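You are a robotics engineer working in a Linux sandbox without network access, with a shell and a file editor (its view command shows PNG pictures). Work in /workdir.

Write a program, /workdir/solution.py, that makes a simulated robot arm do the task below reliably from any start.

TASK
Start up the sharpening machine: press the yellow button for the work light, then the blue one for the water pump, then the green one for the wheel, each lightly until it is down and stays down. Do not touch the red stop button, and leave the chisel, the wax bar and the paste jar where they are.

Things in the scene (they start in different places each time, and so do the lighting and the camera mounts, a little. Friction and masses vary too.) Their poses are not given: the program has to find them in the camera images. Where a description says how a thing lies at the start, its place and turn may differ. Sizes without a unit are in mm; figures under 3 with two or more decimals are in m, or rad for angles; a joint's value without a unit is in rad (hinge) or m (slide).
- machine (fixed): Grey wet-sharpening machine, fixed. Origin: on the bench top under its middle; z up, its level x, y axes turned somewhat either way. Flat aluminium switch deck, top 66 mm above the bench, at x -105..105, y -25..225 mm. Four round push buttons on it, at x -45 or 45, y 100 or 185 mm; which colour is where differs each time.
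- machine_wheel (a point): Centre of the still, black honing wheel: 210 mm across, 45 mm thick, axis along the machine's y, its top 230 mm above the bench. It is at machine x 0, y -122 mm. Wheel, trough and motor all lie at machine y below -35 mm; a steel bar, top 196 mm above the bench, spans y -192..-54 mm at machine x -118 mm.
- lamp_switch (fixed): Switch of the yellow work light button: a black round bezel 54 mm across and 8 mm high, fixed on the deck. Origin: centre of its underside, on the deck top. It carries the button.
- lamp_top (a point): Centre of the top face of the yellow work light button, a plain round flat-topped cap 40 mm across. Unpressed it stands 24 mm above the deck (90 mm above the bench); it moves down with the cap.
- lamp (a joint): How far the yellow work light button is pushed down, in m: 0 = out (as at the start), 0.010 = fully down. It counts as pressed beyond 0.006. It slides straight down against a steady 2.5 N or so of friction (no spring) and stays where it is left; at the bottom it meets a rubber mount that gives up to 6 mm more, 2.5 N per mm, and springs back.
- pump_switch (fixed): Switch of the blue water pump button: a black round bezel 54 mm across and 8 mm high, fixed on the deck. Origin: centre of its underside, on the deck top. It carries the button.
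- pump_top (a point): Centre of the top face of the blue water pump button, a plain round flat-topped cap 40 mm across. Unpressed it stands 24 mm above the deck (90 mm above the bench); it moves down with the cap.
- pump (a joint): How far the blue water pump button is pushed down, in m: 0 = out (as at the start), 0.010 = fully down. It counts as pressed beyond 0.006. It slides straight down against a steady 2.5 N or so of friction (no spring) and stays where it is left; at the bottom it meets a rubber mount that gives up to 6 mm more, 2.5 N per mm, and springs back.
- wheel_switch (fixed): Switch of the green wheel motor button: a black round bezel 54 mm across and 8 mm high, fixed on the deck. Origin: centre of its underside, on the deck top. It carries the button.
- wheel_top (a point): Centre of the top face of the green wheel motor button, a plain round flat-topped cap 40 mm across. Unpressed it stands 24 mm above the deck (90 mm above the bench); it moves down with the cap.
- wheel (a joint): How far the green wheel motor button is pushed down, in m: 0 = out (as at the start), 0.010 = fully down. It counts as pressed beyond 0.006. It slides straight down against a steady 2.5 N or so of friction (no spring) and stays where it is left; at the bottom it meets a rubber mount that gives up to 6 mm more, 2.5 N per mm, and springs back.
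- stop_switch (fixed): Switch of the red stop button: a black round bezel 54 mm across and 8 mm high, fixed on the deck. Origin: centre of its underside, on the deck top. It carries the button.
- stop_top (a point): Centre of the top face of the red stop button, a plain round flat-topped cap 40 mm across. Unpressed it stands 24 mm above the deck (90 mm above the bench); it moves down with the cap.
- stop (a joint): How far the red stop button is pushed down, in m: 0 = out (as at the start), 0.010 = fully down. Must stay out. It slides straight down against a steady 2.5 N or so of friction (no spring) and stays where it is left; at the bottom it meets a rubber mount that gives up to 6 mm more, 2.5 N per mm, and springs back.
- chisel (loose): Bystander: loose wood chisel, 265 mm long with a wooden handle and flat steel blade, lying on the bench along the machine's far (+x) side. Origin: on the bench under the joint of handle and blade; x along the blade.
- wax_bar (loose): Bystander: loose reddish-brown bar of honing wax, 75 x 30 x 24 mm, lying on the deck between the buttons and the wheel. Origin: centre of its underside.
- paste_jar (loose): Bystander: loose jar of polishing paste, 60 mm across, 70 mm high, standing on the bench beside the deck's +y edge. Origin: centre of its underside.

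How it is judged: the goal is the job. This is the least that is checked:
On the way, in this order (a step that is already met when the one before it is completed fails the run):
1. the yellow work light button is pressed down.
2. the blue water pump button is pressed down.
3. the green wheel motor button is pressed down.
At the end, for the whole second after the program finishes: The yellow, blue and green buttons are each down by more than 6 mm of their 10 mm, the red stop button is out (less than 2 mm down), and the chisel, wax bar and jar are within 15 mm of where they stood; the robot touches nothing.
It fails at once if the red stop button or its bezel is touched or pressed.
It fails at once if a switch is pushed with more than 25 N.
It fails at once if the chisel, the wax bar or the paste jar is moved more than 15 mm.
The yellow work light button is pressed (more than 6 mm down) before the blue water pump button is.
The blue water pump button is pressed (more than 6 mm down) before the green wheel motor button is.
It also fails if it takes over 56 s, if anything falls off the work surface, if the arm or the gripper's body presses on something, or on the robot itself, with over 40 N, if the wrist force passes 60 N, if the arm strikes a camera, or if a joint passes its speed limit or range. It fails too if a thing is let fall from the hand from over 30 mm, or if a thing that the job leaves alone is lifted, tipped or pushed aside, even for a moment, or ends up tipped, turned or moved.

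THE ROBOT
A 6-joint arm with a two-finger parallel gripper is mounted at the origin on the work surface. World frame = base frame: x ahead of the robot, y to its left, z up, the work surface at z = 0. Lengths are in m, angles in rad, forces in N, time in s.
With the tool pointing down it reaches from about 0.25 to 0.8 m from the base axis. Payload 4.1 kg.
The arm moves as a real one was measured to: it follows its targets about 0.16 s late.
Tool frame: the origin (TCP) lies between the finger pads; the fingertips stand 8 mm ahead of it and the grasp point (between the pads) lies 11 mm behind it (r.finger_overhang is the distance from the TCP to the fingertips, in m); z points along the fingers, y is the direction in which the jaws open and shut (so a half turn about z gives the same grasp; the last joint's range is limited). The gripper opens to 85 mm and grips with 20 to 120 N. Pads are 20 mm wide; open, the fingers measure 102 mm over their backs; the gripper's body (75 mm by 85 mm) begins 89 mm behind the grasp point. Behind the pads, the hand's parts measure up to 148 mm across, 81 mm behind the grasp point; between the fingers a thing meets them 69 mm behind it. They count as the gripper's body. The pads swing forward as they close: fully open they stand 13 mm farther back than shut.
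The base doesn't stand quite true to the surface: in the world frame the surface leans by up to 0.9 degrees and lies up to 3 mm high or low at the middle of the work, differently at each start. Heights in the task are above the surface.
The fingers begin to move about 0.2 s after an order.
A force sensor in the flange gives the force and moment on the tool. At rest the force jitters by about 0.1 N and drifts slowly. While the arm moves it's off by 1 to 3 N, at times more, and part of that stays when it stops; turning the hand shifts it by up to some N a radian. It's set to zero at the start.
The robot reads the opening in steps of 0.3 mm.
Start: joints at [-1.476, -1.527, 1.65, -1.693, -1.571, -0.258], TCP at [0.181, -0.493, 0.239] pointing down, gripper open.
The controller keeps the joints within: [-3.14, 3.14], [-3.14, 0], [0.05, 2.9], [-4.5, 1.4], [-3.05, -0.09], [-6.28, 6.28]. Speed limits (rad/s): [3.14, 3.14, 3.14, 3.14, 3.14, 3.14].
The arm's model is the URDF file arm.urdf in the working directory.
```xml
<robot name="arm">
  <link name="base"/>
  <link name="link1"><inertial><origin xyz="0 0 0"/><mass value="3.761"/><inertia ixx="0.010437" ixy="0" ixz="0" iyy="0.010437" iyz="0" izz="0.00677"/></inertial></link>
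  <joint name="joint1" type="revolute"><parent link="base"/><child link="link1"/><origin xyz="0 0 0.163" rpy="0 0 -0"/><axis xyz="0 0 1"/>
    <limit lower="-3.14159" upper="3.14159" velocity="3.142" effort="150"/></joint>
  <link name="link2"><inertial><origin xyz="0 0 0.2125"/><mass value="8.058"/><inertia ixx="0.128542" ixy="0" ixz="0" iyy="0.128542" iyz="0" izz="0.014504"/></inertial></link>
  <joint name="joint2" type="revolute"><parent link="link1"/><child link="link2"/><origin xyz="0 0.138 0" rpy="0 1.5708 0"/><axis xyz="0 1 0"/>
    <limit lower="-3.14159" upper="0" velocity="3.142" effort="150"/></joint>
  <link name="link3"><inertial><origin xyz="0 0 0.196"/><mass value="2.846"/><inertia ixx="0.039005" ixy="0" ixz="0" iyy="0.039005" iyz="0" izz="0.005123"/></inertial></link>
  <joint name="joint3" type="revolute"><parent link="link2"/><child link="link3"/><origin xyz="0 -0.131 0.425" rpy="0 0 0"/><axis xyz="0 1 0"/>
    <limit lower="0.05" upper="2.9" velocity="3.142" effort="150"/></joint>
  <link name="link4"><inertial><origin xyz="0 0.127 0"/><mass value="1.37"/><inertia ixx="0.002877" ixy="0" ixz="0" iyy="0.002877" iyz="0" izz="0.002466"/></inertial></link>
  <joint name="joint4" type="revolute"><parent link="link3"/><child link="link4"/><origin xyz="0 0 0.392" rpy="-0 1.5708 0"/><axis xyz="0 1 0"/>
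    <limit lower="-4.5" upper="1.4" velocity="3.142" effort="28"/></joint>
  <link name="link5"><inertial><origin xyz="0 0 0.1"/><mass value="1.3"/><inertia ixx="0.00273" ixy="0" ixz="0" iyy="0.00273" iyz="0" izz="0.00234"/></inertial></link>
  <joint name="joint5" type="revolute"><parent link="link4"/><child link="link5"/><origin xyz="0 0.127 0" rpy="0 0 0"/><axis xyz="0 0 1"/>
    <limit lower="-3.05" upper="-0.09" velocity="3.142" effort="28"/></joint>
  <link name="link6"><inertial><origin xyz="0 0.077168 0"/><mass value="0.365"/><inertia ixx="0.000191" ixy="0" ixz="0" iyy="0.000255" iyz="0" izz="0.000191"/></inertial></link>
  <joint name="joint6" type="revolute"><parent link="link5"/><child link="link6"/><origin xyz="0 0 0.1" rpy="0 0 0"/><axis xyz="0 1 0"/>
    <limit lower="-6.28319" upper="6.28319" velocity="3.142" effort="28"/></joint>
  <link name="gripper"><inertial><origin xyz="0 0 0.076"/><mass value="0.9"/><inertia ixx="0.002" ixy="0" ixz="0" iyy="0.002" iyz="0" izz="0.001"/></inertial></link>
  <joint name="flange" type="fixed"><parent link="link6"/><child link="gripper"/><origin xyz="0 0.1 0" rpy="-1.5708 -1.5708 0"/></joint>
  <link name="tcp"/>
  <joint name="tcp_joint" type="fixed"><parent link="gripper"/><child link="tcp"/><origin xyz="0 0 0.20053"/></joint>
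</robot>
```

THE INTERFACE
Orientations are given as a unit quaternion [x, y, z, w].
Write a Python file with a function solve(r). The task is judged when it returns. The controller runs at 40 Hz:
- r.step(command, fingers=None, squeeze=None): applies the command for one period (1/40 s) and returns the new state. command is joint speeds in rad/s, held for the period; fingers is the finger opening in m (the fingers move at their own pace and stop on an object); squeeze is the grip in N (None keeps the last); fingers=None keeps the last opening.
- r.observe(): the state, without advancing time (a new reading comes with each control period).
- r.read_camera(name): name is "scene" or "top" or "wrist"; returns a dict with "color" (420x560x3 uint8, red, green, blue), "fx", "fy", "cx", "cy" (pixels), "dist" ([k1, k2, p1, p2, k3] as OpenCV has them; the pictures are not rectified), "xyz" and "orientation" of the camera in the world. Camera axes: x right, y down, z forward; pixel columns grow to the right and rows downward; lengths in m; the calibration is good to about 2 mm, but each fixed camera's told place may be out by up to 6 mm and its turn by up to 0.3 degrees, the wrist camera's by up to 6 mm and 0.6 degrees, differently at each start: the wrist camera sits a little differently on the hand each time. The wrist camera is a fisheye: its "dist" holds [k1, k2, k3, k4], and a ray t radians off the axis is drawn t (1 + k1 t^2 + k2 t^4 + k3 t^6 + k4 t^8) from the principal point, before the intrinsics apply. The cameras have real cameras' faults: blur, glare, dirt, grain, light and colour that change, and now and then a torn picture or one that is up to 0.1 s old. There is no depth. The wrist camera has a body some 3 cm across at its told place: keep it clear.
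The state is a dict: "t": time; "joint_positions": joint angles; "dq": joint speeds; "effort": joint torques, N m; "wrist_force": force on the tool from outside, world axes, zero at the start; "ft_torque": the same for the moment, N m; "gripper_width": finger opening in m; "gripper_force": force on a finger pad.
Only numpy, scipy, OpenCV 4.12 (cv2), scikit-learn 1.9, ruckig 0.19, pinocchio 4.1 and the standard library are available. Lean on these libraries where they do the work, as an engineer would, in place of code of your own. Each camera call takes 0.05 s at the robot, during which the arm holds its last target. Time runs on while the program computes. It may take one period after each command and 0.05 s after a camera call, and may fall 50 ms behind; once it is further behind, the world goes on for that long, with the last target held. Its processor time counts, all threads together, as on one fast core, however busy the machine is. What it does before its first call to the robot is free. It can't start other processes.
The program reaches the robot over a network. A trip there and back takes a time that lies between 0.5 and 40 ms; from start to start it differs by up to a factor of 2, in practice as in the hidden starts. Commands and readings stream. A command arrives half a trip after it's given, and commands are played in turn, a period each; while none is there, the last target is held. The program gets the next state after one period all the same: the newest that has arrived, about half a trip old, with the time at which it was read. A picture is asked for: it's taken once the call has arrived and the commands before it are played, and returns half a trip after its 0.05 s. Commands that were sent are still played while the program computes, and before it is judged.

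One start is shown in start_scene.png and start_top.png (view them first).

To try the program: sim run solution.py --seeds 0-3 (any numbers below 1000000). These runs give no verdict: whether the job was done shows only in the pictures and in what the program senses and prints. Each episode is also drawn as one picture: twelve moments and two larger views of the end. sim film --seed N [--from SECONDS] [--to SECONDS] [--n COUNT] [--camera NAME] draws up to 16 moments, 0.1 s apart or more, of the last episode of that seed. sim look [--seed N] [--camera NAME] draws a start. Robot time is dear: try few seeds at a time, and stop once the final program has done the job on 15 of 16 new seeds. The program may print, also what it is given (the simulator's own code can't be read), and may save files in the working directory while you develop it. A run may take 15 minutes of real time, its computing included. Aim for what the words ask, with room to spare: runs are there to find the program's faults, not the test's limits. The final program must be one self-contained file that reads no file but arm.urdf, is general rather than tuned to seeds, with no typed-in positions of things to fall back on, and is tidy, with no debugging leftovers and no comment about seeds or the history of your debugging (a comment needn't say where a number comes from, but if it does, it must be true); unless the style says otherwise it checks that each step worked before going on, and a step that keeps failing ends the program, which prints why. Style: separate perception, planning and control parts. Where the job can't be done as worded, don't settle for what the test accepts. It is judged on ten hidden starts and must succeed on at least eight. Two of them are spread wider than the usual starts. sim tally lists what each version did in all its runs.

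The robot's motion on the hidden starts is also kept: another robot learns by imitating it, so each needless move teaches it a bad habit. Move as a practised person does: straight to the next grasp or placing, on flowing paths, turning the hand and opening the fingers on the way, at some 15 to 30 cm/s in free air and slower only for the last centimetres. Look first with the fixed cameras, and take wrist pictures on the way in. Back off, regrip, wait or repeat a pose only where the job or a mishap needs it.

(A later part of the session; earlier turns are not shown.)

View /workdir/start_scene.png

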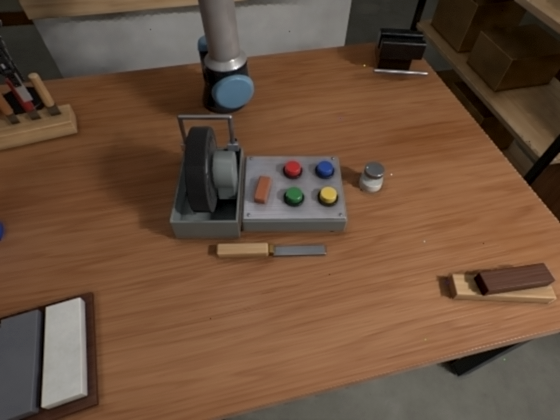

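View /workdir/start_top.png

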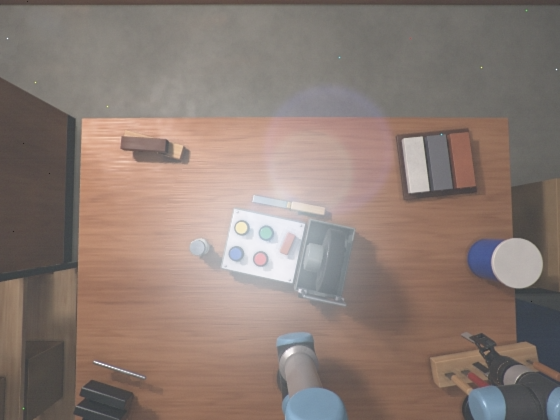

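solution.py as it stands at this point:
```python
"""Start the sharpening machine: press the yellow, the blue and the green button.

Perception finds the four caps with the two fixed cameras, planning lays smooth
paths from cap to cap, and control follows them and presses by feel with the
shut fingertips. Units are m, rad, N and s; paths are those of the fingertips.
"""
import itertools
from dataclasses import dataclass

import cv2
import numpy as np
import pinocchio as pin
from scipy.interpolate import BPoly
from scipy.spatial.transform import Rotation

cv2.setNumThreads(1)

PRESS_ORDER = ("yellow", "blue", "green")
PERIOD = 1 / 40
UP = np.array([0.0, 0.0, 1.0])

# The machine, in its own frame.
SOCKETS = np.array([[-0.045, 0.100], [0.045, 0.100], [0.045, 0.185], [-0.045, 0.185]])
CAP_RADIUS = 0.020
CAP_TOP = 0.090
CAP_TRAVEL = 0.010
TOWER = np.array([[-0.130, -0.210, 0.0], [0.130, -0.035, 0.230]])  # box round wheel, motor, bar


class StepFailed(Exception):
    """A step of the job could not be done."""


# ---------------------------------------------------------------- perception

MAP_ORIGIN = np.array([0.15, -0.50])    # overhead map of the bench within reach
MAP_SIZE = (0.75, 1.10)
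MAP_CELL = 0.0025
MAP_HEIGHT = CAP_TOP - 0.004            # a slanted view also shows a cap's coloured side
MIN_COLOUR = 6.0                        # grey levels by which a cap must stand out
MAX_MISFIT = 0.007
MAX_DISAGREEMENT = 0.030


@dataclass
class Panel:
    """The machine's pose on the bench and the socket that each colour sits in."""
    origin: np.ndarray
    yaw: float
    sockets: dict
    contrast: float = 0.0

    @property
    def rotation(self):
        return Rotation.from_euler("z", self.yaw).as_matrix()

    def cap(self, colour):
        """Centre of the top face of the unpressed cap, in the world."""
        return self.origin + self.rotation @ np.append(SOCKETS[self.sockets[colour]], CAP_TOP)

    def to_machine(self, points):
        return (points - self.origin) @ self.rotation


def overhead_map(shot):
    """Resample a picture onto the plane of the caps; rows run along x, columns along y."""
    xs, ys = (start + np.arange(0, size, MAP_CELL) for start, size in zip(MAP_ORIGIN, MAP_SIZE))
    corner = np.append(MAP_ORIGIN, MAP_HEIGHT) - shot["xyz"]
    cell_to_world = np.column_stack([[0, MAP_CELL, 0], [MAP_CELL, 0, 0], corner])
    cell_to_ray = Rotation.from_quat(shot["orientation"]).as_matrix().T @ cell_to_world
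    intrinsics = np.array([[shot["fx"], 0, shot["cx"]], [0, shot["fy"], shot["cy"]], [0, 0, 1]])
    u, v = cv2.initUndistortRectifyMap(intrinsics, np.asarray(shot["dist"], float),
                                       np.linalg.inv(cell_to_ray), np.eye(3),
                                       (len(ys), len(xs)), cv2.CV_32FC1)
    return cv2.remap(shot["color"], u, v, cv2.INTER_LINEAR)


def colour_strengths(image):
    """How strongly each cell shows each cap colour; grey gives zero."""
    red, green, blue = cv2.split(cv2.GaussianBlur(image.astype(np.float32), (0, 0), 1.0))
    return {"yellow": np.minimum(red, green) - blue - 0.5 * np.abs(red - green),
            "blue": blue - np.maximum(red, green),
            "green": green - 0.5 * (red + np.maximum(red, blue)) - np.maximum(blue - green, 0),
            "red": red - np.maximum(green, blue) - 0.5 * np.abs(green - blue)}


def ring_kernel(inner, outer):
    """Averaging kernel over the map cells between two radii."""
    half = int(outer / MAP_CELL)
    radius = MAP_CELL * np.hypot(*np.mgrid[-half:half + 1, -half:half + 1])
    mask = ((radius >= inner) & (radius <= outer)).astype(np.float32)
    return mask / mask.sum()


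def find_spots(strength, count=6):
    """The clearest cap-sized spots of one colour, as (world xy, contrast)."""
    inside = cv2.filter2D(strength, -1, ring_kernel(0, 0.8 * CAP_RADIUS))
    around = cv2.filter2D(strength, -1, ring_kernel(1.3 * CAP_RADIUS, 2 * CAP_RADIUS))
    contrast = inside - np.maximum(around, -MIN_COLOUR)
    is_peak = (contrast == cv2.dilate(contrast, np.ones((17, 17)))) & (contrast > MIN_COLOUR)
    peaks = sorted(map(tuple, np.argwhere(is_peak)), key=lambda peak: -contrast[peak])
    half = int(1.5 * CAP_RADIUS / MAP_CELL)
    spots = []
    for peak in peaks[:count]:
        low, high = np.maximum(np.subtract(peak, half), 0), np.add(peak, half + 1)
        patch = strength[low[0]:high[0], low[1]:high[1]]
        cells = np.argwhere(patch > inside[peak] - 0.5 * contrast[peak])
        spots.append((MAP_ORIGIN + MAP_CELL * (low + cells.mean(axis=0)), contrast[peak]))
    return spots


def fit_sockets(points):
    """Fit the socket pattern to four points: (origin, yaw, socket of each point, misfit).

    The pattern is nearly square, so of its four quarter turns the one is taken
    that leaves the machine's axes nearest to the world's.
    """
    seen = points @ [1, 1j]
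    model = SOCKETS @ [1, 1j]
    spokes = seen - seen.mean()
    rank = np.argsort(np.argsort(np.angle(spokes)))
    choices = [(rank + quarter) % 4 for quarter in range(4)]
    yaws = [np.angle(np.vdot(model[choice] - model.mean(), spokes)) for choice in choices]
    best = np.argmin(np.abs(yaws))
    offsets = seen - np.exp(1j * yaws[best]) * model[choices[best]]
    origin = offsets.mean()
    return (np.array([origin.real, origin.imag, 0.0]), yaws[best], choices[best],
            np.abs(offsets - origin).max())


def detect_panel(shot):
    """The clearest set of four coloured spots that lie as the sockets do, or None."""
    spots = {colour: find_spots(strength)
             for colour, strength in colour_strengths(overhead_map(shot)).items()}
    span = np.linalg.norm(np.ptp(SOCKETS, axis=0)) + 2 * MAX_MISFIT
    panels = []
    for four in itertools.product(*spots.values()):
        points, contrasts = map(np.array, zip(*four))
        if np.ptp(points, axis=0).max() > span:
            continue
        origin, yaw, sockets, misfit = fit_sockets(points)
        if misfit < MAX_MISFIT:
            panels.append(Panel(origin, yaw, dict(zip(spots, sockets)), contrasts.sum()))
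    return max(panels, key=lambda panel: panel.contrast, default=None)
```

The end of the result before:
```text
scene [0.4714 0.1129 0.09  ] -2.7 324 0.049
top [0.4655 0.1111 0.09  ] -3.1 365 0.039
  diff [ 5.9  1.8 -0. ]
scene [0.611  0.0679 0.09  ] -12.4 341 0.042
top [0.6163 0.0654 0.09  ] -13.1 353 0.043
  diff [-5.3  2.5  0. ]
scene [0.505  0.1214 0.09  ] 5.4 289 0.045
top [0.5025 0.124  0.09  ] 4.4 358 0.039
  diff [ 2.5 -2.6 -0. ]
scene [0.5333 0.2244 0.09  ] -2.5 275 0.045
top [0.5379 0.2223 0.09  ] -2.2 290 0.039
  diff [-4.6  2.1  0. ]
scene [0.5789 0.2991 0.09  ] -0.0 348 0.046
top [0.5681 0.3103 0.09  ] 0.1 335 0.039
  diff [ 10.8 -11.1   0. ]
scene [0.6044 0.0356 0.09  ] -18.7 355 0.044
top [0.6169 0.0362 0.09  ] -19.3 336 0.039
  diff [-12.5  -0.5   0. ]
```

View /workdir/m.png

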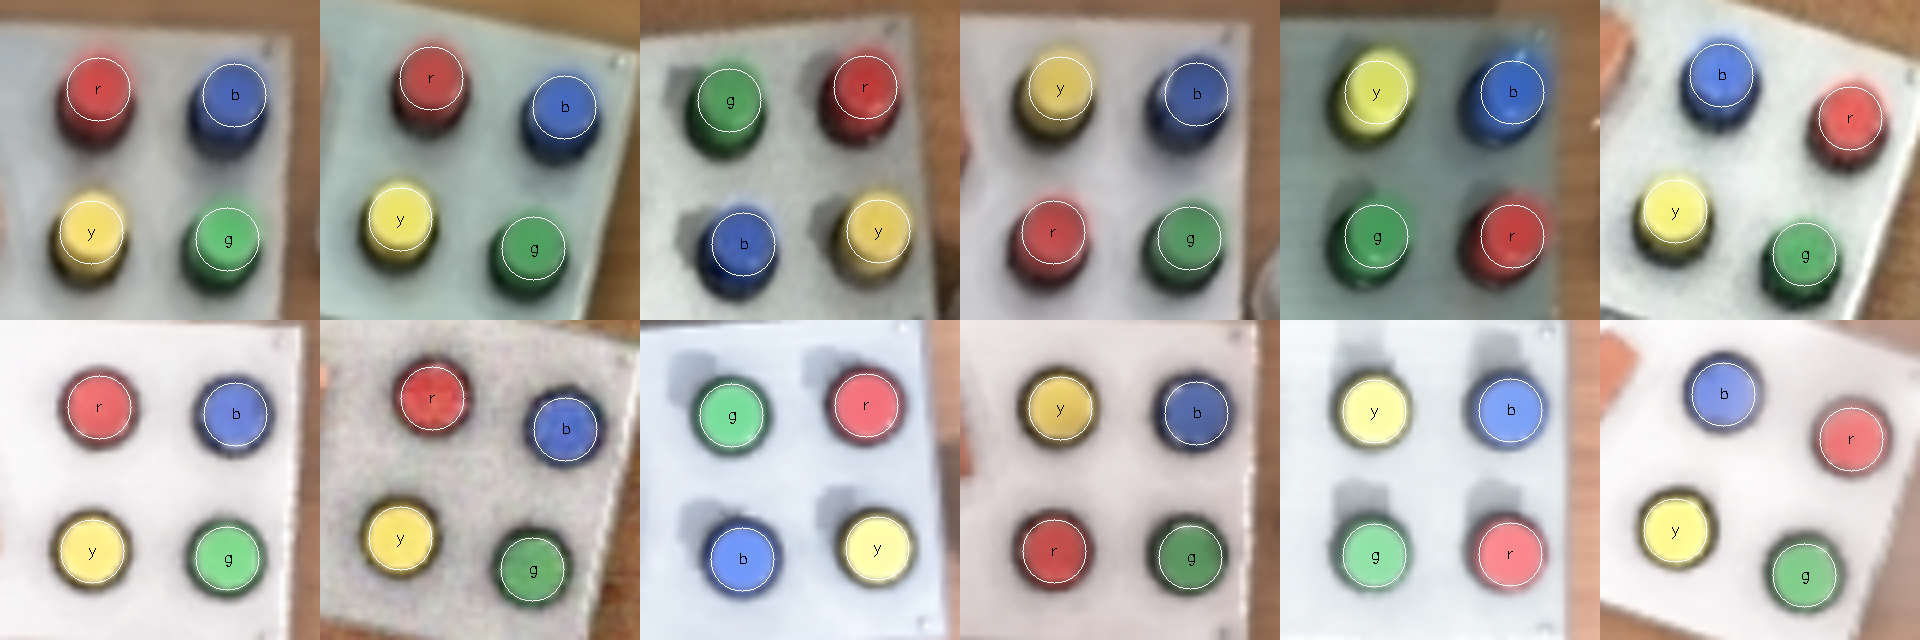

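```bash
cd /workdir; cp solution.py part1.py; cat > part2.py <<'E'


def locate_panel(r, tries=4):
    """Average the two fixed cameras' views of the panel, or two views by one of them."""
    views = {"top": [], "scene": []}
    for _ in range(tries):
        for name, found in views.items():
            panel = detect_panel(r.read_camera(name))
            if panel:
                found.append(panel)
        panel = merge_agreeing(itertools.product(*views.values()))
        if panel:
            return panel
    sighted = [found for found in views.values() if len(found) > 1]
    panel = merge_agreeing(itertools.combinations(sighted[0], 2)) if len(sighted) == 1 else None
    if not panel:
        raise StepFailed("the cameras gave no two agreeing views of the four buttons")
    return panel


def merge_agreeing(pairs):
    """The mean of the first pair of panels that agree, or None."""
    for a, b in pairs:
        apart = max(np.linalg.norm(a.cap(colour) - b.cap(colour)) for colour in a.sockets)
        if a.sockets == b.sockets and apart < MAX_DISAGREEMENT:
            return Panel((a.origin + b.origin) / 2, (a.yaw + b.yaw) / 2, a.sockets)
    return None


# ------------------------------------------------------------------ planning

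FREE_SPEED = 0.28
ACCELERATION = 0.8
TOUCH_SPEED = 0.02
STANDOFF = 0.012        # above a cap, where the slow press begins
CLEARANCE = 0.035
# The hand as discs about its axis: (height above the fingertips, radius).
HAND_DISCS = ((0.0, 0.030), (0.020, 0.055), (0.060, 0.075), (0.165, 0.090))


def bezier(*points):
    """Closely spaced points along the Bezier curve with these control points."""
    return BPoly(np.array(points)[:, None], [0, 1])(np.linspace(0, 1, 300))


def tower_clearance(path, panel):
    """The least distance between the hand on this path and the tall part of the machine."""
    least = np.inf
    for height, radius in HAND_DISCS:
        centres = panel.to_machine(path + height * UP)
        gap = centres - np.clip(centres, *TOWER)
        sideways = np.maximum(np.hypot(gap[:, 0], gap[:, 1]) - radius, 0)
        least = min(least, np.hypot(sideways, gap[:, 2]).min())
    return least


def plan_approach(start, goal, panel):
    """The lowest arch that clears the wheel and comes straight down on the goal."""
    for height in np.arange(start[2], 0.50, 0.01):
        crest = [np.append((start + share * (goal - start))[:2], height) for share in (0.3, 0.9, 1)]
        path = bezier(start, *crest, goal + 0.08 * UP, goal)
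        if tower_clearance(path, panel) > CLEARANCE:
            return path
    raise StepFailed("there is no clear way past the wheel")


def plan_hop(start, goal):
    """Straight up off one cap, over the others and straight down on the next."""
    above_goal = goal + 0.03 * UP
    above_start = np.append(start[:2], above_goal[2])
    return bezier(start, above_start, above_start, above_goal + 0.01 * UP, goal + 0.02 * UP, goal)


def plan_lift(start, height):
    return bezier(start, start + height * UP)


def schedule(path, end_speed=0.0):
    """One point per control period, from rest, within the speed and acceleration limits."""
    steps = np.linalg.norm(np.diff(path, axis=0), axis=1)
    along = np.append(0, np.cumsum(steps))
    bend = np.linalg.norm(np.gradient(np.gradient(path, along, axis=0), along, axis=0), axis=1)
    limit = np.minimum(FREE_SPEED ** 2, ACCELERATION / np.maximum(bend, 1e-6))
    limit[0], limit[-1] = 0, end_speed ** 2
    gain = 2 * ACCELERATION * along
    speeding = np.minimum.accumulate(limit - gain) + gain
    braking = np.minimum.accumulate((limit + gain)[::-1])[::-1] - gain
    speed = np.sqrt(np.maximum(np.minimum(speeding, braking), 0))
    times = np.append(0, np.cumsum(2 * steps / (speed[1:] + speed[:-1])))
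    ticks = np.linspace(0, times[-1], int(np.ceil(times[-1] / PERIOD)) + 1)[1:]
    return make_interp_spline(along, path, k=1)(CubicHermiteSpline(times, along, speed)(ticks))


# ------------------------------------------------------------------- control

MAX_JOINT_SPEED = 2.0
BUMP_FORCE = 18.0
RUBBER_STIFFNESS = 2500.0
PRESS_LIMIT = 9.0
BOTTOM_FORCE = 7.0


class Arm:
    """Streams fingertip targets to the robot, the hand shut and pointing down."""

    def __init__(self, r):
        self.model = pin.buildModelFromUrdf("arm.urdf")
        self.data = self.model.createData()
        self.tcp = self.model.getFrameId("tcp")
        self.r = r
        self.overhang = r.finger_overhang
        self.state = r.observe()
        self.joint_target = np.array(self.state["joint_positions"])

    def fingertips(self, joints):
        """Where the fingertips are at these joint angles, and which way they point."""
        pin.framesForwardKinematics(self.model, self.data, joints)
        pose = self.data.oMf[self.tcp]
        axis = pose.rotation[:, 2].copy()
        return pose.translation + self.overhang * axis, axis

    @property
    def target(self):
        return self.fingertips(self.joint_target)[0]

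    @property
    def position(self):
        return self.fingertips(np.array(self.state["joint_positions"]))[0]

    @property
    def force(self):
        return np.array(self.state["wrist_force"])

    def joints_for(self, point):
        """Inverse kinematics; the caps are round, so the last joint stays as it is."""
        joints = self.joint_target.copy()
        for _ in range(3):
            tips, axis = self.fingertips(joints)
            jacobian = pin.computeFrameJacobian(self.model, self.data, joints, self.tcp,
                                                pin.LOCAL_WORLD_ALIGNED)
            error = np.append(point - tips, np.cross(axis, -UP)[:2])
            joints[:5] += np.linalg.solve(jacobian[:5, :5], error)
        return joints

    def step_to(self, point):
        speeds = (self.joints_for(point) - self.joint_target) / PERIOD
        if np.abs(speeds).max() > MAX_JOINT_SPEED:
            raise StepFailed("the path leads out of the arm's reach")
        self.state = self.r.step(speeds, fingers=0.0, squeeze=20.0)
        self.joint_target += speeds * PERIOD

    def follow(self, points):
        for point in points:
            self.step_to(point)
            if np.linalg.norm(self.force) > BUMP_FORCE:
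                raise StepFailed("the hand ran into something")


def press(arm, cap):
    rest = []
    for _ in range(200):
        if len(rest) < 10:
            rest.append(arm.force[2])
        load = arm.force[2] - np.median(rest[-5:])
        if load > BOTTOM_FORCE or arm.position[2] < 0.068:
            return
        deepest = arm.position[2] - (PRESS_LIMIT - load) / RUBBER_STIFFNESS
        descent = np.clip(arm.target[2] - deepest, 0, TOUCH_SPEED * PERIOD)
        if len(rest) < 10:
            descent = TOUCH_SPEED * PERIOD
        arm.step_to(arm.target - descent * UP)


def solve(r):
    arm = Arm(r)
    panel = locate_panel(r)
    for colour in PRESS_ORDER:
        goal = panel.cap(colour) + STANDOFF * UP
        path = plan_approach(arm.target, goal, panel) if colour == "yellow" else plan_hop(arm.target, goal)
        arm.follow(schedule(path, TOUCH_SPEED))
        press(arm, panel.cap(colour))
    arm.follow(schedule(plan_lift(arm.target, 0.06)))
E
sed -i 's/import BPoly/import BPoly, CubicHermiteSpline, make_interp_spline/' part1.py
cat part1.py part2.py > solution.py
cat > harness.py <<'E'

import pickle
_solve, _press = solve, press
class Rec:
    def __init__(s, r): s.r=r; s.log=[]; s.shots=[]; s.finger_overhang=r.finger_overhang; s.marks=[]
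    def observe(s):
        o=s.r.observe(); s.first=getattr(s,'first',o); return o
    def read_camera(s,n):
        d=s.r.read_camera(n); s.shots.append((n,len(s.log),d)); return d
    def step(s,c,**k):
        o=s.r.step(c,**k); s.log.append((np.array(c),o)); return o
def press(arm,*a):
    n=len(arm.r.log); out=_press(arm,*a); arm.r.marks.append((n,len(arm.r.log)))
    if SNAP: arm.r.read_camera('wrist')
    return out
def solve(r):
    R=Rec(r)
    try: _solve(R)
    finally:
        for n in ('scene','wrist'): R.read_camera(n)
        name='data/run_%d.pkl'%int([d for n,_,d in R.shots if n=='top'][0]['xyz'][0]*1e7); print(name)
        pickle.dump(dict(log=R.log,shots=R.shots,first=R.first,marks=R.marks),open(name,'wb'))
E
(cat solution.py; echo SNAP=True; cat harness.py) > dev.py; sim run dev.py --seeds 0-1; python3 -c "import matplotlib"
```

```text
seed 0: ran (12.77 s)
  peaks (forces smoothed over 0.04 s; joint_speed as a share of its limit): {'wrist_N': 8.5, 'joint_speed': 0.24}
  printed:
    data/run_5190984.pkl
seed 1: ran (13.97 s)
  peaks (forces smoothed over 0.04 s; joint_speed as a share of its limit): {'wrist_N': 9.06, 'joint_speed': 0.25}
  printed:
    data/run_5169023.pkl
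seed 0 drawn, picture: /workdir/pics/film_8_0.png
seed 1 drawn, picture: /workdir/pics/film_8_1.png
2 run
Traceback (most recent call last):
  File "<string>", line 1, in <module>
    import matplotlib
ModuleNotFoundError: No module named 'matplotlib'
```

View /workdir/pics/film_8_0.png

```bash
cd /workdir; cat > an.py <<'E'
import pickle,sys,cv2,numpy as np
from solution import *
class F:
    finger_overhang=.008
    def observe(s): return {'joint_positions':np.zeros(6)}
A=Arm(F())
def load(f):
    d=pickle.load(open(f,'rb'))
    qt=d['first']['joint_positions']+np.cumsum([c for c,_ in d['log']],0)/40
    d['T']=np.array([A.fingertips(q)[0] for q in qt]); d['P']=np.array([A.fingertips(o['joint_positions'])[0] for _,o in d['log']])
    d['F']=np.array([o['wrist_force'] for _,o in d['log']]); d['M']=np.array([o['ft_torque'] for _,o in d['log']]); d['t']=np.array([o['t'] for _,o in d['log']]); return d
def plot(curves,xr,yr,xs,ys,w=600,h=330):
    im=np.full((h,w,3),255,np.uint8)
    X=lambda x:(x-xr[0])/(xr[1]-xr[0])*w; Y=lambda y:h-(y-yr[0])/(yr[1]-yr[0])*h
    for x in np.arange(xr[0],xr[1],xs): cv2.line(im,(int(X(x)),0),(int(X(x)),h),(220,)*3); cv2.putText(im,'%g'%x,(int(X(x)),h-3),0,.35,(0,0,0))
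    for y in np.arange(yr[0],yr[1],ys): cv2.line(im,(0,int(Y(y))),(w,int(Y(y))),(220,)*3); cv2.putText(im,'%g'%y,(0,int(Y(y))),0,.35,(0,0,0))
    for x,y,c in curves: cv2.polylines(im,[np.c_[X(x),Y(y)].astype(np.int32)],False,c,1,cv2.LINE_AA)
    return im
if __name__=='__main__':
    rows=[];W=[]
    for f in sys.argv[1:]:
        d=load(f);t,P,Fo=d['t'],d['P'],d['F']
        v=np.linalg.norm(np.gradient(P,axis=0),axis=1)*40
        rows.append(plot([(t,Fo[:,0],(200,200,255)),(t,Fo[:,1],(150,255,150)),(t,Fo[:,2],(255,0,0)),(t,v*30,(0,0,0)),(t,P[:,2]*30,(0,0,255))],(0,14),(-4,12),1,2,1800))
        ims=[plot([(P[a-12:b,2]*1e3,Fo[a-12:b,2],(255,0,0)),(P[b-1:b+20,2]*1e3,Fo[b-1:b+20,2],(0,0,255))],(70,116),(-4,12),2,2) for a,b in d['marks']]
        rows.append(np.hstack(ims)); W.append(np.hstack([s['color'] for n,_,s in d['shots'] if n=='wrist']))
    cv2.imwrite('m.png',np.vstack(rows)); cv2.imwrite('w.png',np.vstack(W)[...,::-1])
E
python3 an.py data/run_5190984.pkl data/run_5169023.pkl
```

View /workdir/m.png

View /workdir/w.png

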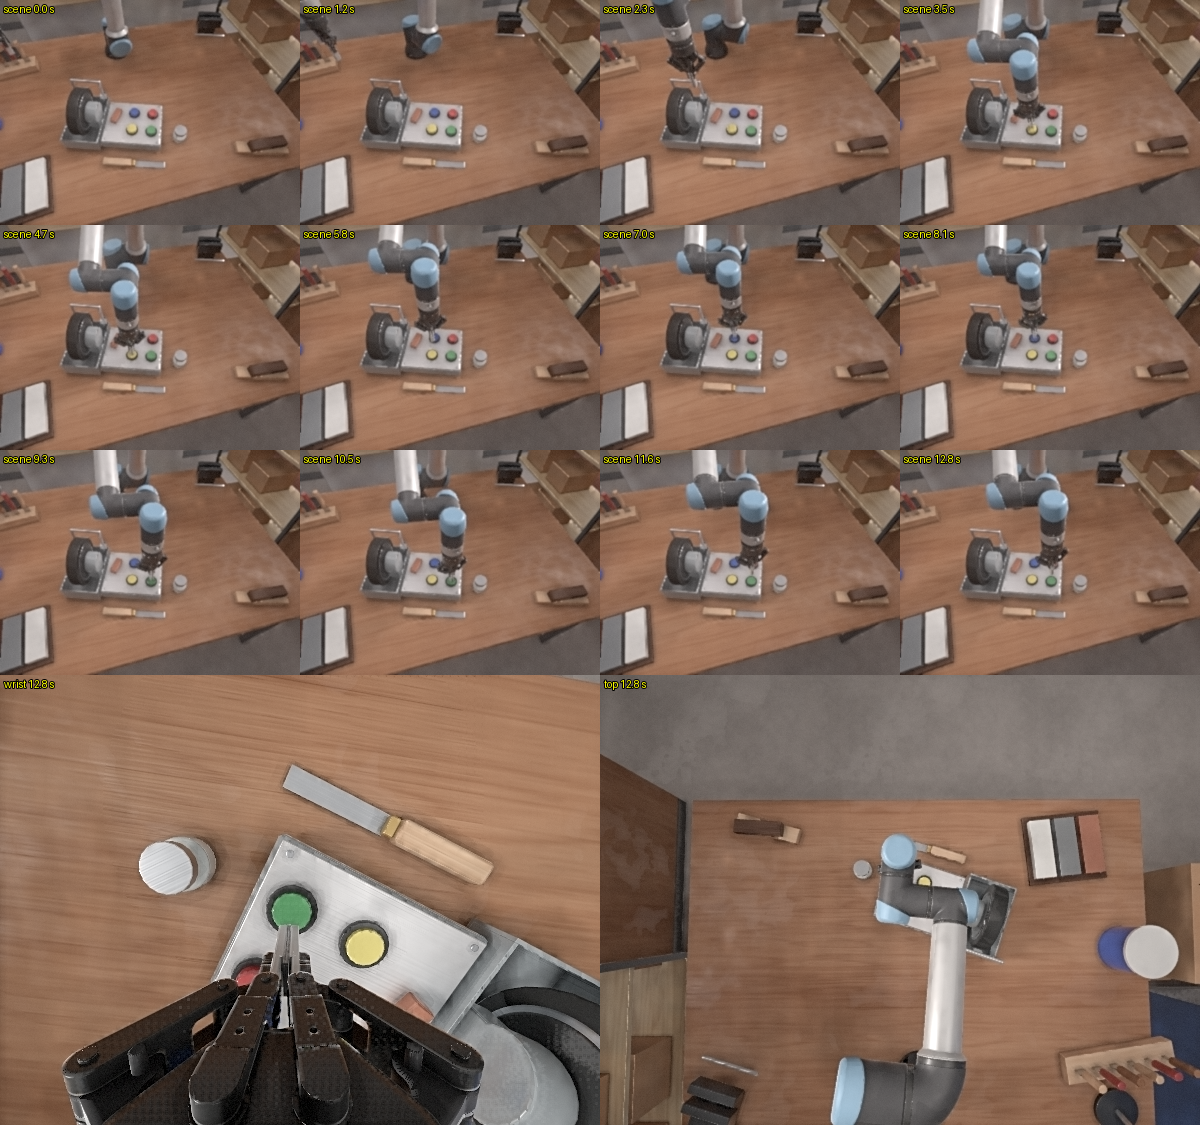

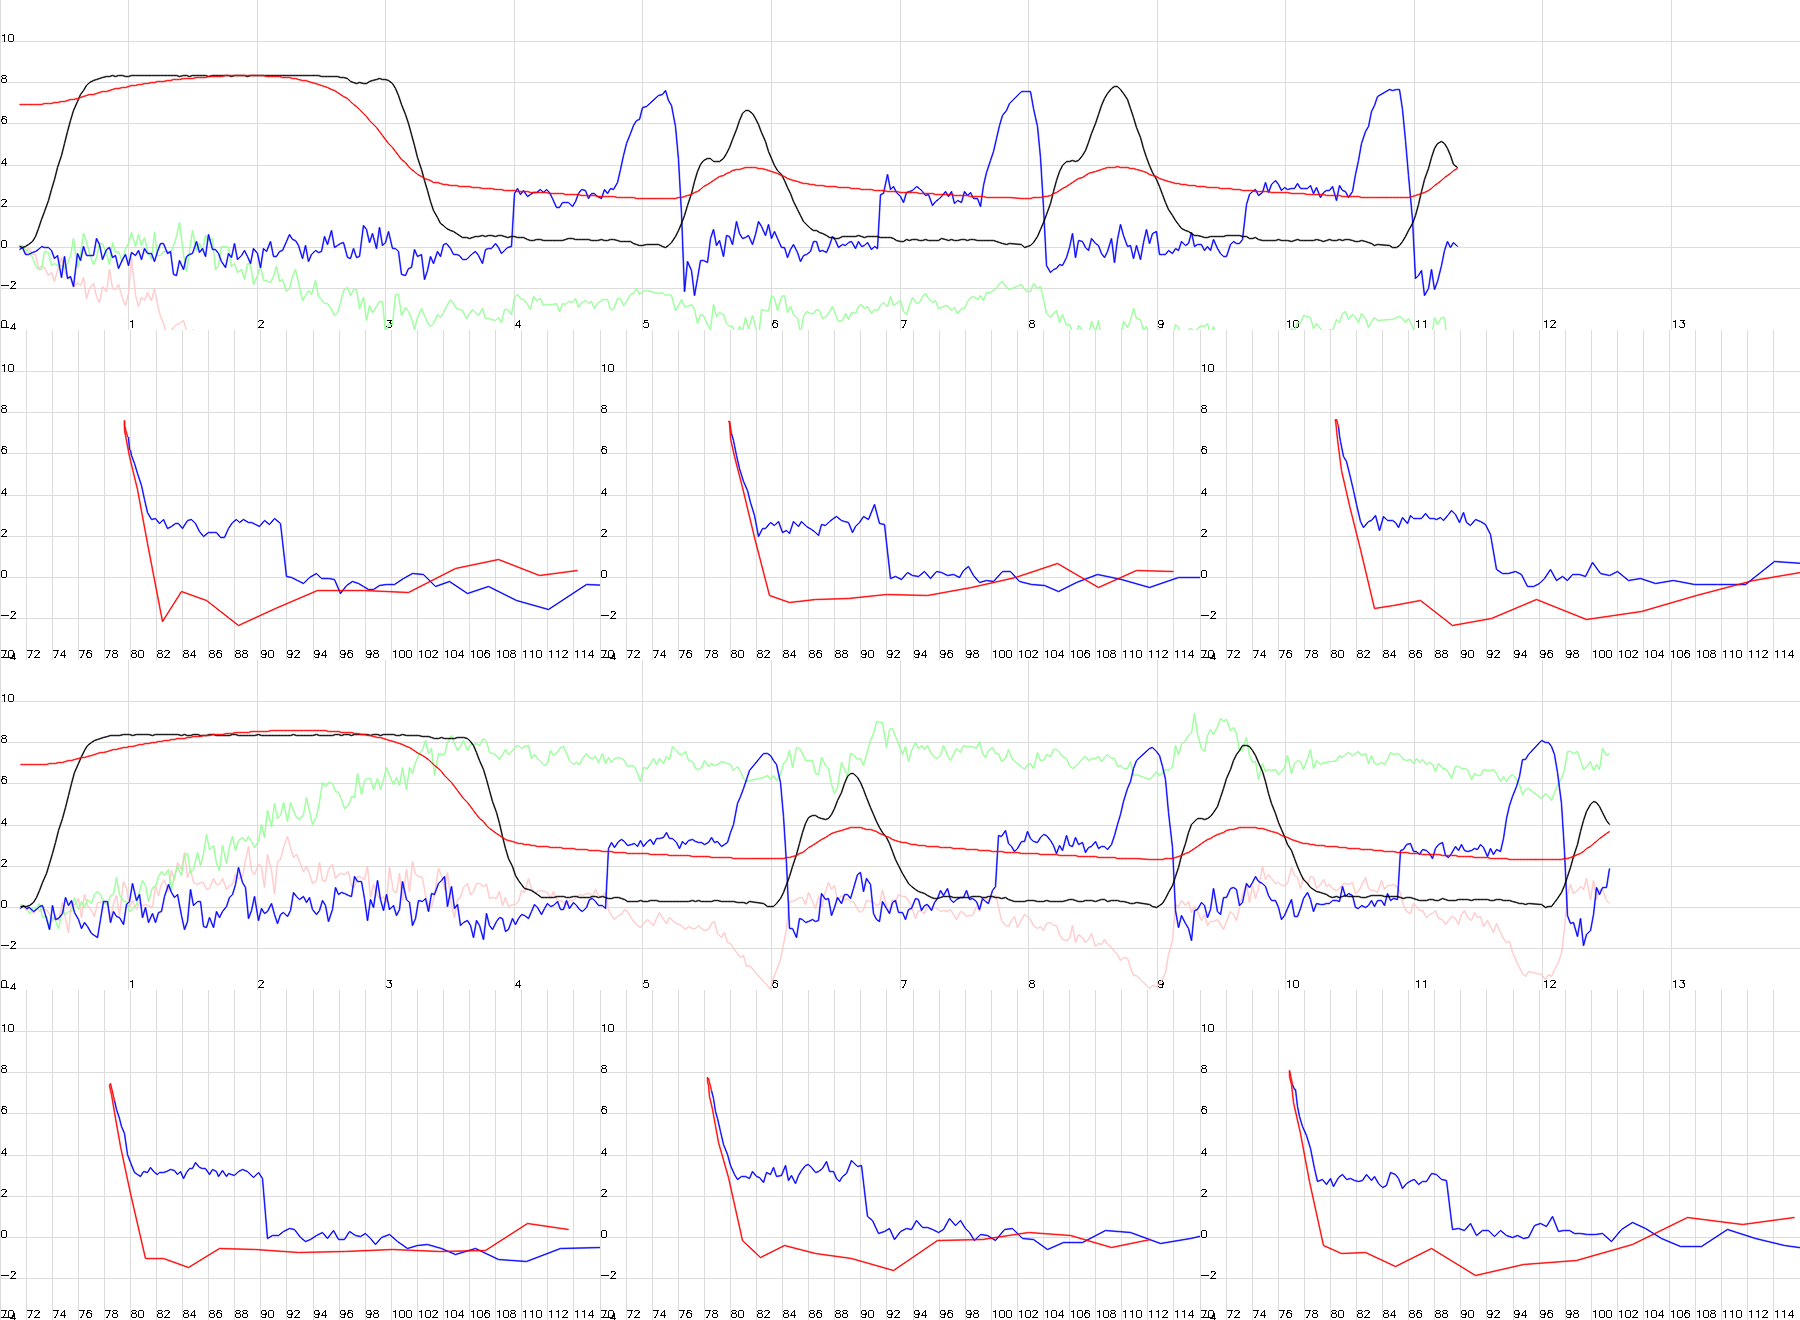

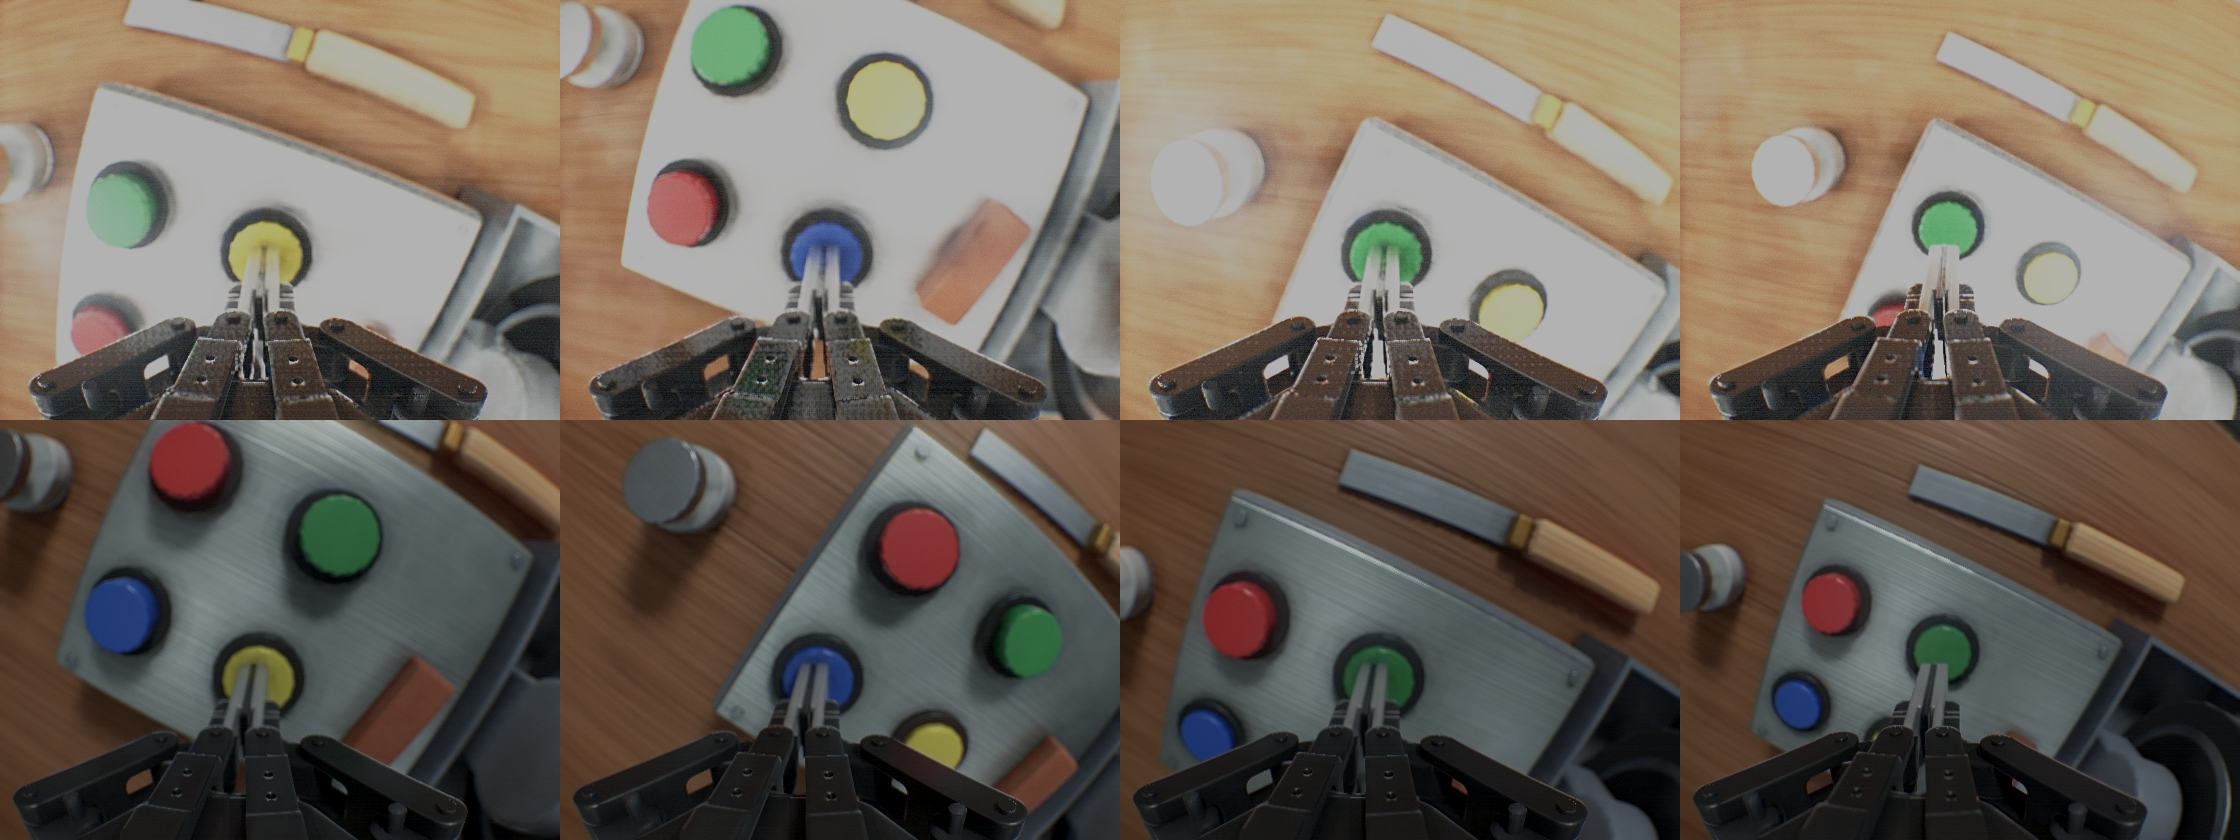

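```bash
cd /workdir; python3 - <<'E'
s=open('solution.py').read()
s=s.replace("(0.020, 0.055)","(0.010, 0.055)")
s=s.replace('''BUMP_FORCE = 18.0
RUBBER_STIFFNESS = 2500.0
PRESS_LIMIT = 9.0
BOTTOM_FORCE = 7.0
''','''BUMP_FORCE = 15.0
TOUCH_FORCE = 1.2           # about half a cap's friction
BOTTOM_FORCE = 6.0          # well over a cap's friction: it is on its rubber mount
PRESS_LIMIT = 10.0
RUBBER_STIFFNESS = 2500.0
BENCH_TOLERANCE = 0.008     # how much higher or lower the leaning bench may lie
PRESS_TIMEOUT = 4.0
STALL_TIME = 0.5
PRESS_TRIES = 2
''')
s=s.replace("CLEARANCE = 0.035\n","FINAL_LIFT = 0.06\nCLEARANCE = 0.035\n")
s=s.replace('''        self.joint_target = np.array(self.state["joint_positions"])
''','''        self.joint_target = np.array(self.state["joint_positions"])
        self.force_offset = np.zeros(3)
''')
s=s.replace('''        return np.array(self.state["wrist_force"])
''','''        return self.state["wrist_force"] - self.force_offset

    def track_force_offset(self):
        """Follow the force sensor's wandering zero; for use in free air."""
        self.force_offset += 0.15 * self.force
''')
s=s[:s.index("    def follow(self")]+'''    def follow(self, path, end_speed=0.0):
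        """Move along a path through free air."""
        for point in schedule(path, end_speed):
            self.step_to(point)
            if np.linalg.norm(self.force) > BUMP_FORCE:
                raise StepFailed("the hand ran into something")
            self.track_force_offset()


def push_down(arm, cap_height):
    """Push the cap below the fingertips to its bottom; returns what went wrong, or None.

    The target never leads the fingertips by more than would squeeze the rubber
    mount to PRESS_LIMIT, so the push stays light although the arm follows late.
    """
    last_free = arm.position[2]
    stalled = 0.0
    for _ in range(round(PRESS_TIMEOUT / PERIOD)):
        height, load = arm.position[2], arm.force[2]
        depth = cap_height - height
        above_cap = depth < -BENCH_TOLERANCE
        if above_cap or load < TOUCH_FORCE:
            last_free = height
        stroke = last_free - height
        if load > BOTTOM_FORCE and stroke > CAP_TRAVEL:
            return None
        stalled = stalled + PERIOD if load > BOTTOM_FORCE else 0.0
        if stalled > STALL_TIME:
            # The whole stroke was not felt, but a soft stop this deep is the rubber mount.
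            if stroke > 0.002 and depth > 0.6 * CAP_TRAVEL:
                return None
            return f"it stopped after {1000 * stroke:.0f} mm"
        if depth > CAP_TRAVEL + BENCH_TOLERANCE + PRESS_LIMIT / RUBBER_STIFFNESS:
            return "the fingers felt no bottom where it should be"

        descent = TOUCH_SPEED * PERIOD
        if above_cap:
            arm.track_force_offset()
        else:
            deepest = height - (PRESS_LIMIT - load) / RUBBER_STIFFNESS
            descent = np.clip(arm.target[2] - deepest, 0, descent)
        arm.step_to(arm.target - descent * UP)
    return "the push took too long"


def press(arm, panel, colour, path):
    """Go to a button along the path and press it until it is felt to be down."""
    for _ in range(PRESS_TRIES):
        arm.follow(path, TOUCH_SPEED)
        fault = push_down(arm, panel.cap(colour)[2])
        if not fault:
            return
    raise StepFailed(f"the {colour} button did not go down: {fault}")
'''
s=s[:s.index("def press(arm")]+'''def press(arm, panel, colour):
    """Press the button below the hand until it is felt to be down."""
    cap_height = panel.cap(colour)[2]
    for _ in range(PRESS_TRIES):
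        fault = push_down(arm, cap_height)
        if not fault:
            return
        arm.follow(plan_lift(arm.target, cap_height + 2 * STANDOFF))
    raise StepFailed(f"the {colour} button did not go down: {fault}")


# ------------------------------------------------------------------- the job

def solve(r):
    arm = Arm(r)
    try:
        panel = locate_panel(r)
        for colour in PRESS_ORDER:
            goal = panel.cap(colour) + STANDOFF * UP
            if colour == PRESS_ORDER[0]:
                path = plan_approach(arm.target, goal, panel)
            else:
                path = plan_hop(arm.target, goal)
            arm.follow(path, TOUCH_SPEED)
            press(arm, panel, colour)
            print(f"The {colour} button is down.")
        arm.follow(plan_lift(arm.target, PARK_HEIGHT))
    except StepFailed as failure:
        print(f"Stopped: {failure}.")
'''
s=s.replace("FINAL_LIFT = 0.06","PARK_HEIGHT = CAP_TOP + 0.05")
s=s.replace('''def plan_lift(start, height):
    return bezier(start, start + height * UP)''','''def plan_lift(start, height):
    """Straight up to this height."""
    return bezier(start, np.append(start[:2], height))''')
open('solution.py','w').write(s)
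E
rm part1.py part2.py
cat > offline.py <<'E'
import numpy as np, solution as S, collections, io, contextlib
rng=np.random.default_rng(0)
class Fake:
    finger_overhang=.008
    def __init__(s,p,dz,mode,noise):
        s.q=np.array([-1.476,-1.527,1.65,-1.693,-1.571,-.258]); s.qt=s.q.copy(); s.buf=[s.q.copy()]*3; s.p=p;s.dz=dz;s.mode=mode;s.noise=noise
        s.d={c:0 for c in p.sockets}; s.F=0;s.n=0;s.peak=0;s.vmax=0;s.q3=[];s.t=0;s.red=9;s.path=[];s.fr=rng.uniform(1.7,3.5)
        s.A=None;s.A=S.Arm(s);s.caps={c:p.cap(c) for c in p.sockets}
    def observe(s): return dict(joint_positions=s.q.copy(),wrist_force=np.array([0,0,s.F+s.n]))
    def step(s,c,**k):
        s.qt=s.qt+c/40;s.buf.append(s.qt);s.q=s.q+.25*(s.buf.pop(0)-s.q);s.t+=.025
        P=s.A.fingertips(s.q)[0];s.F=0;s.path.append(P)
        for k,cap in s.caps.items():
            if np.linalg.norm(P[:2]-cap[:2])<.03:
                d=cap[2]+s.dz-P[2]
                if s.mode=='jam': s.F=max(d,0)*10000
                elif s.mode=='ok' and d>=s.d[k]: s.d[k]=min(d,.01);s.F=s.fr+2500*max(d-.01,0)
        s.n=.8*s.n+.6*s.noise*rng.normal();s.peak=max(s.peak,s.F);s.vmax=max(s.vmax,abs(c).max());s.q3.append(s.q[2])
        if np.linalg.norm(P[:2]-s.caps['red'][:2])<.07: s.red=min(s.red,P[2]-.09)
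        return s.observe()
res=collections.Counter();st=[]
for i in range(204):
    p=S.Panel(np.array([rng.uniform(.38,.66),rng.uniform(-.2,.22),0]),rng.uniform(-.55,.55),dict(zip(['yellow','blue','green','red'],rng.permutation(4))))
    S.locate_panel=lambda r:p
    mode='ok' if i<200 else ['jam','air'][i%2]
    f=Fake(p,rng.uniform(-.007,.007),mode,rng.choice([.3,.8]));o=io.StringIO()
    with contextlib.redirect_stdout(o): S.solve(f)
    ok=all(f.d[c]>.0095 for c in S.PRESS_ORDER) and 'Stopped' not in o.getvalue();res[mode,ok]+=1
    if not ok: print(mode,p.origin.round(2),round(p.yaw,2),'r',round(max(np.hypot(*f.caps[c][:2]) for c in S.PRESS_ORDER),2),'dz',round(f.dz,4),f.noise,np.round(list(f.d.values()),4),o.getvalue().splitlines()[-1])
    else: st.append([f.peak,f.vmax,min(f.q3),max(f.q3),f.t,f.red,S.tower_clearance(np.array(f.path),p),np.max(f.path,0)[2]])
print(res);print(np.min(st,0).round(3),np.max(st,0).round(3))
E
python3 offline.py
time (for s in $(seq 100 129); do for c in top scene; do f=$(sim look --seed $s --camera $c | awk '{print $2}'); mv $f data/look_${s}_$c.png; done; done); python3 -c "
import cv2;print(cv2.imread('data/look_100_top.png').shape)"
```

```text
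jam [0.39 0.21 0.  ] -0.32 r 0.57 dz 0.0037 0.8 [0 0 0 0] Stopped: the hand ran into something.
air [ 0.45 -0.03  0.  ] -0.11 r 0.53 dz 0.0015 0.3 [0 0 0 0] Stopped: the yellow button did not go down: the fingers felt no bottom where it should be.
jam [0.53 0.06 0.  ] 0.07 r 0.59 dz 0.0031 0.3 [0 0 0 0] Stopped: the hand ran into something.
air [ 0.55 -0.16  0.  ] -0.07 r 0.61 dz -0.0026 0.8 [0 0 0 0] Stopped: the yellow button did not go down: the fingers felt no bottom where it should be.
Counter({('ok', True): 200, ('jam', False): 2, ('air', False): 2})
[8.52  0.64  0.665 1.659 8.6   0.032 0.034 0.231] [13.394  1.165  1.65   2.495 12.55   9.     0.048  0.294]
(420, 560, 3)

real	1m3.206s
user	0m1.544s
sys	0m0.368s
```

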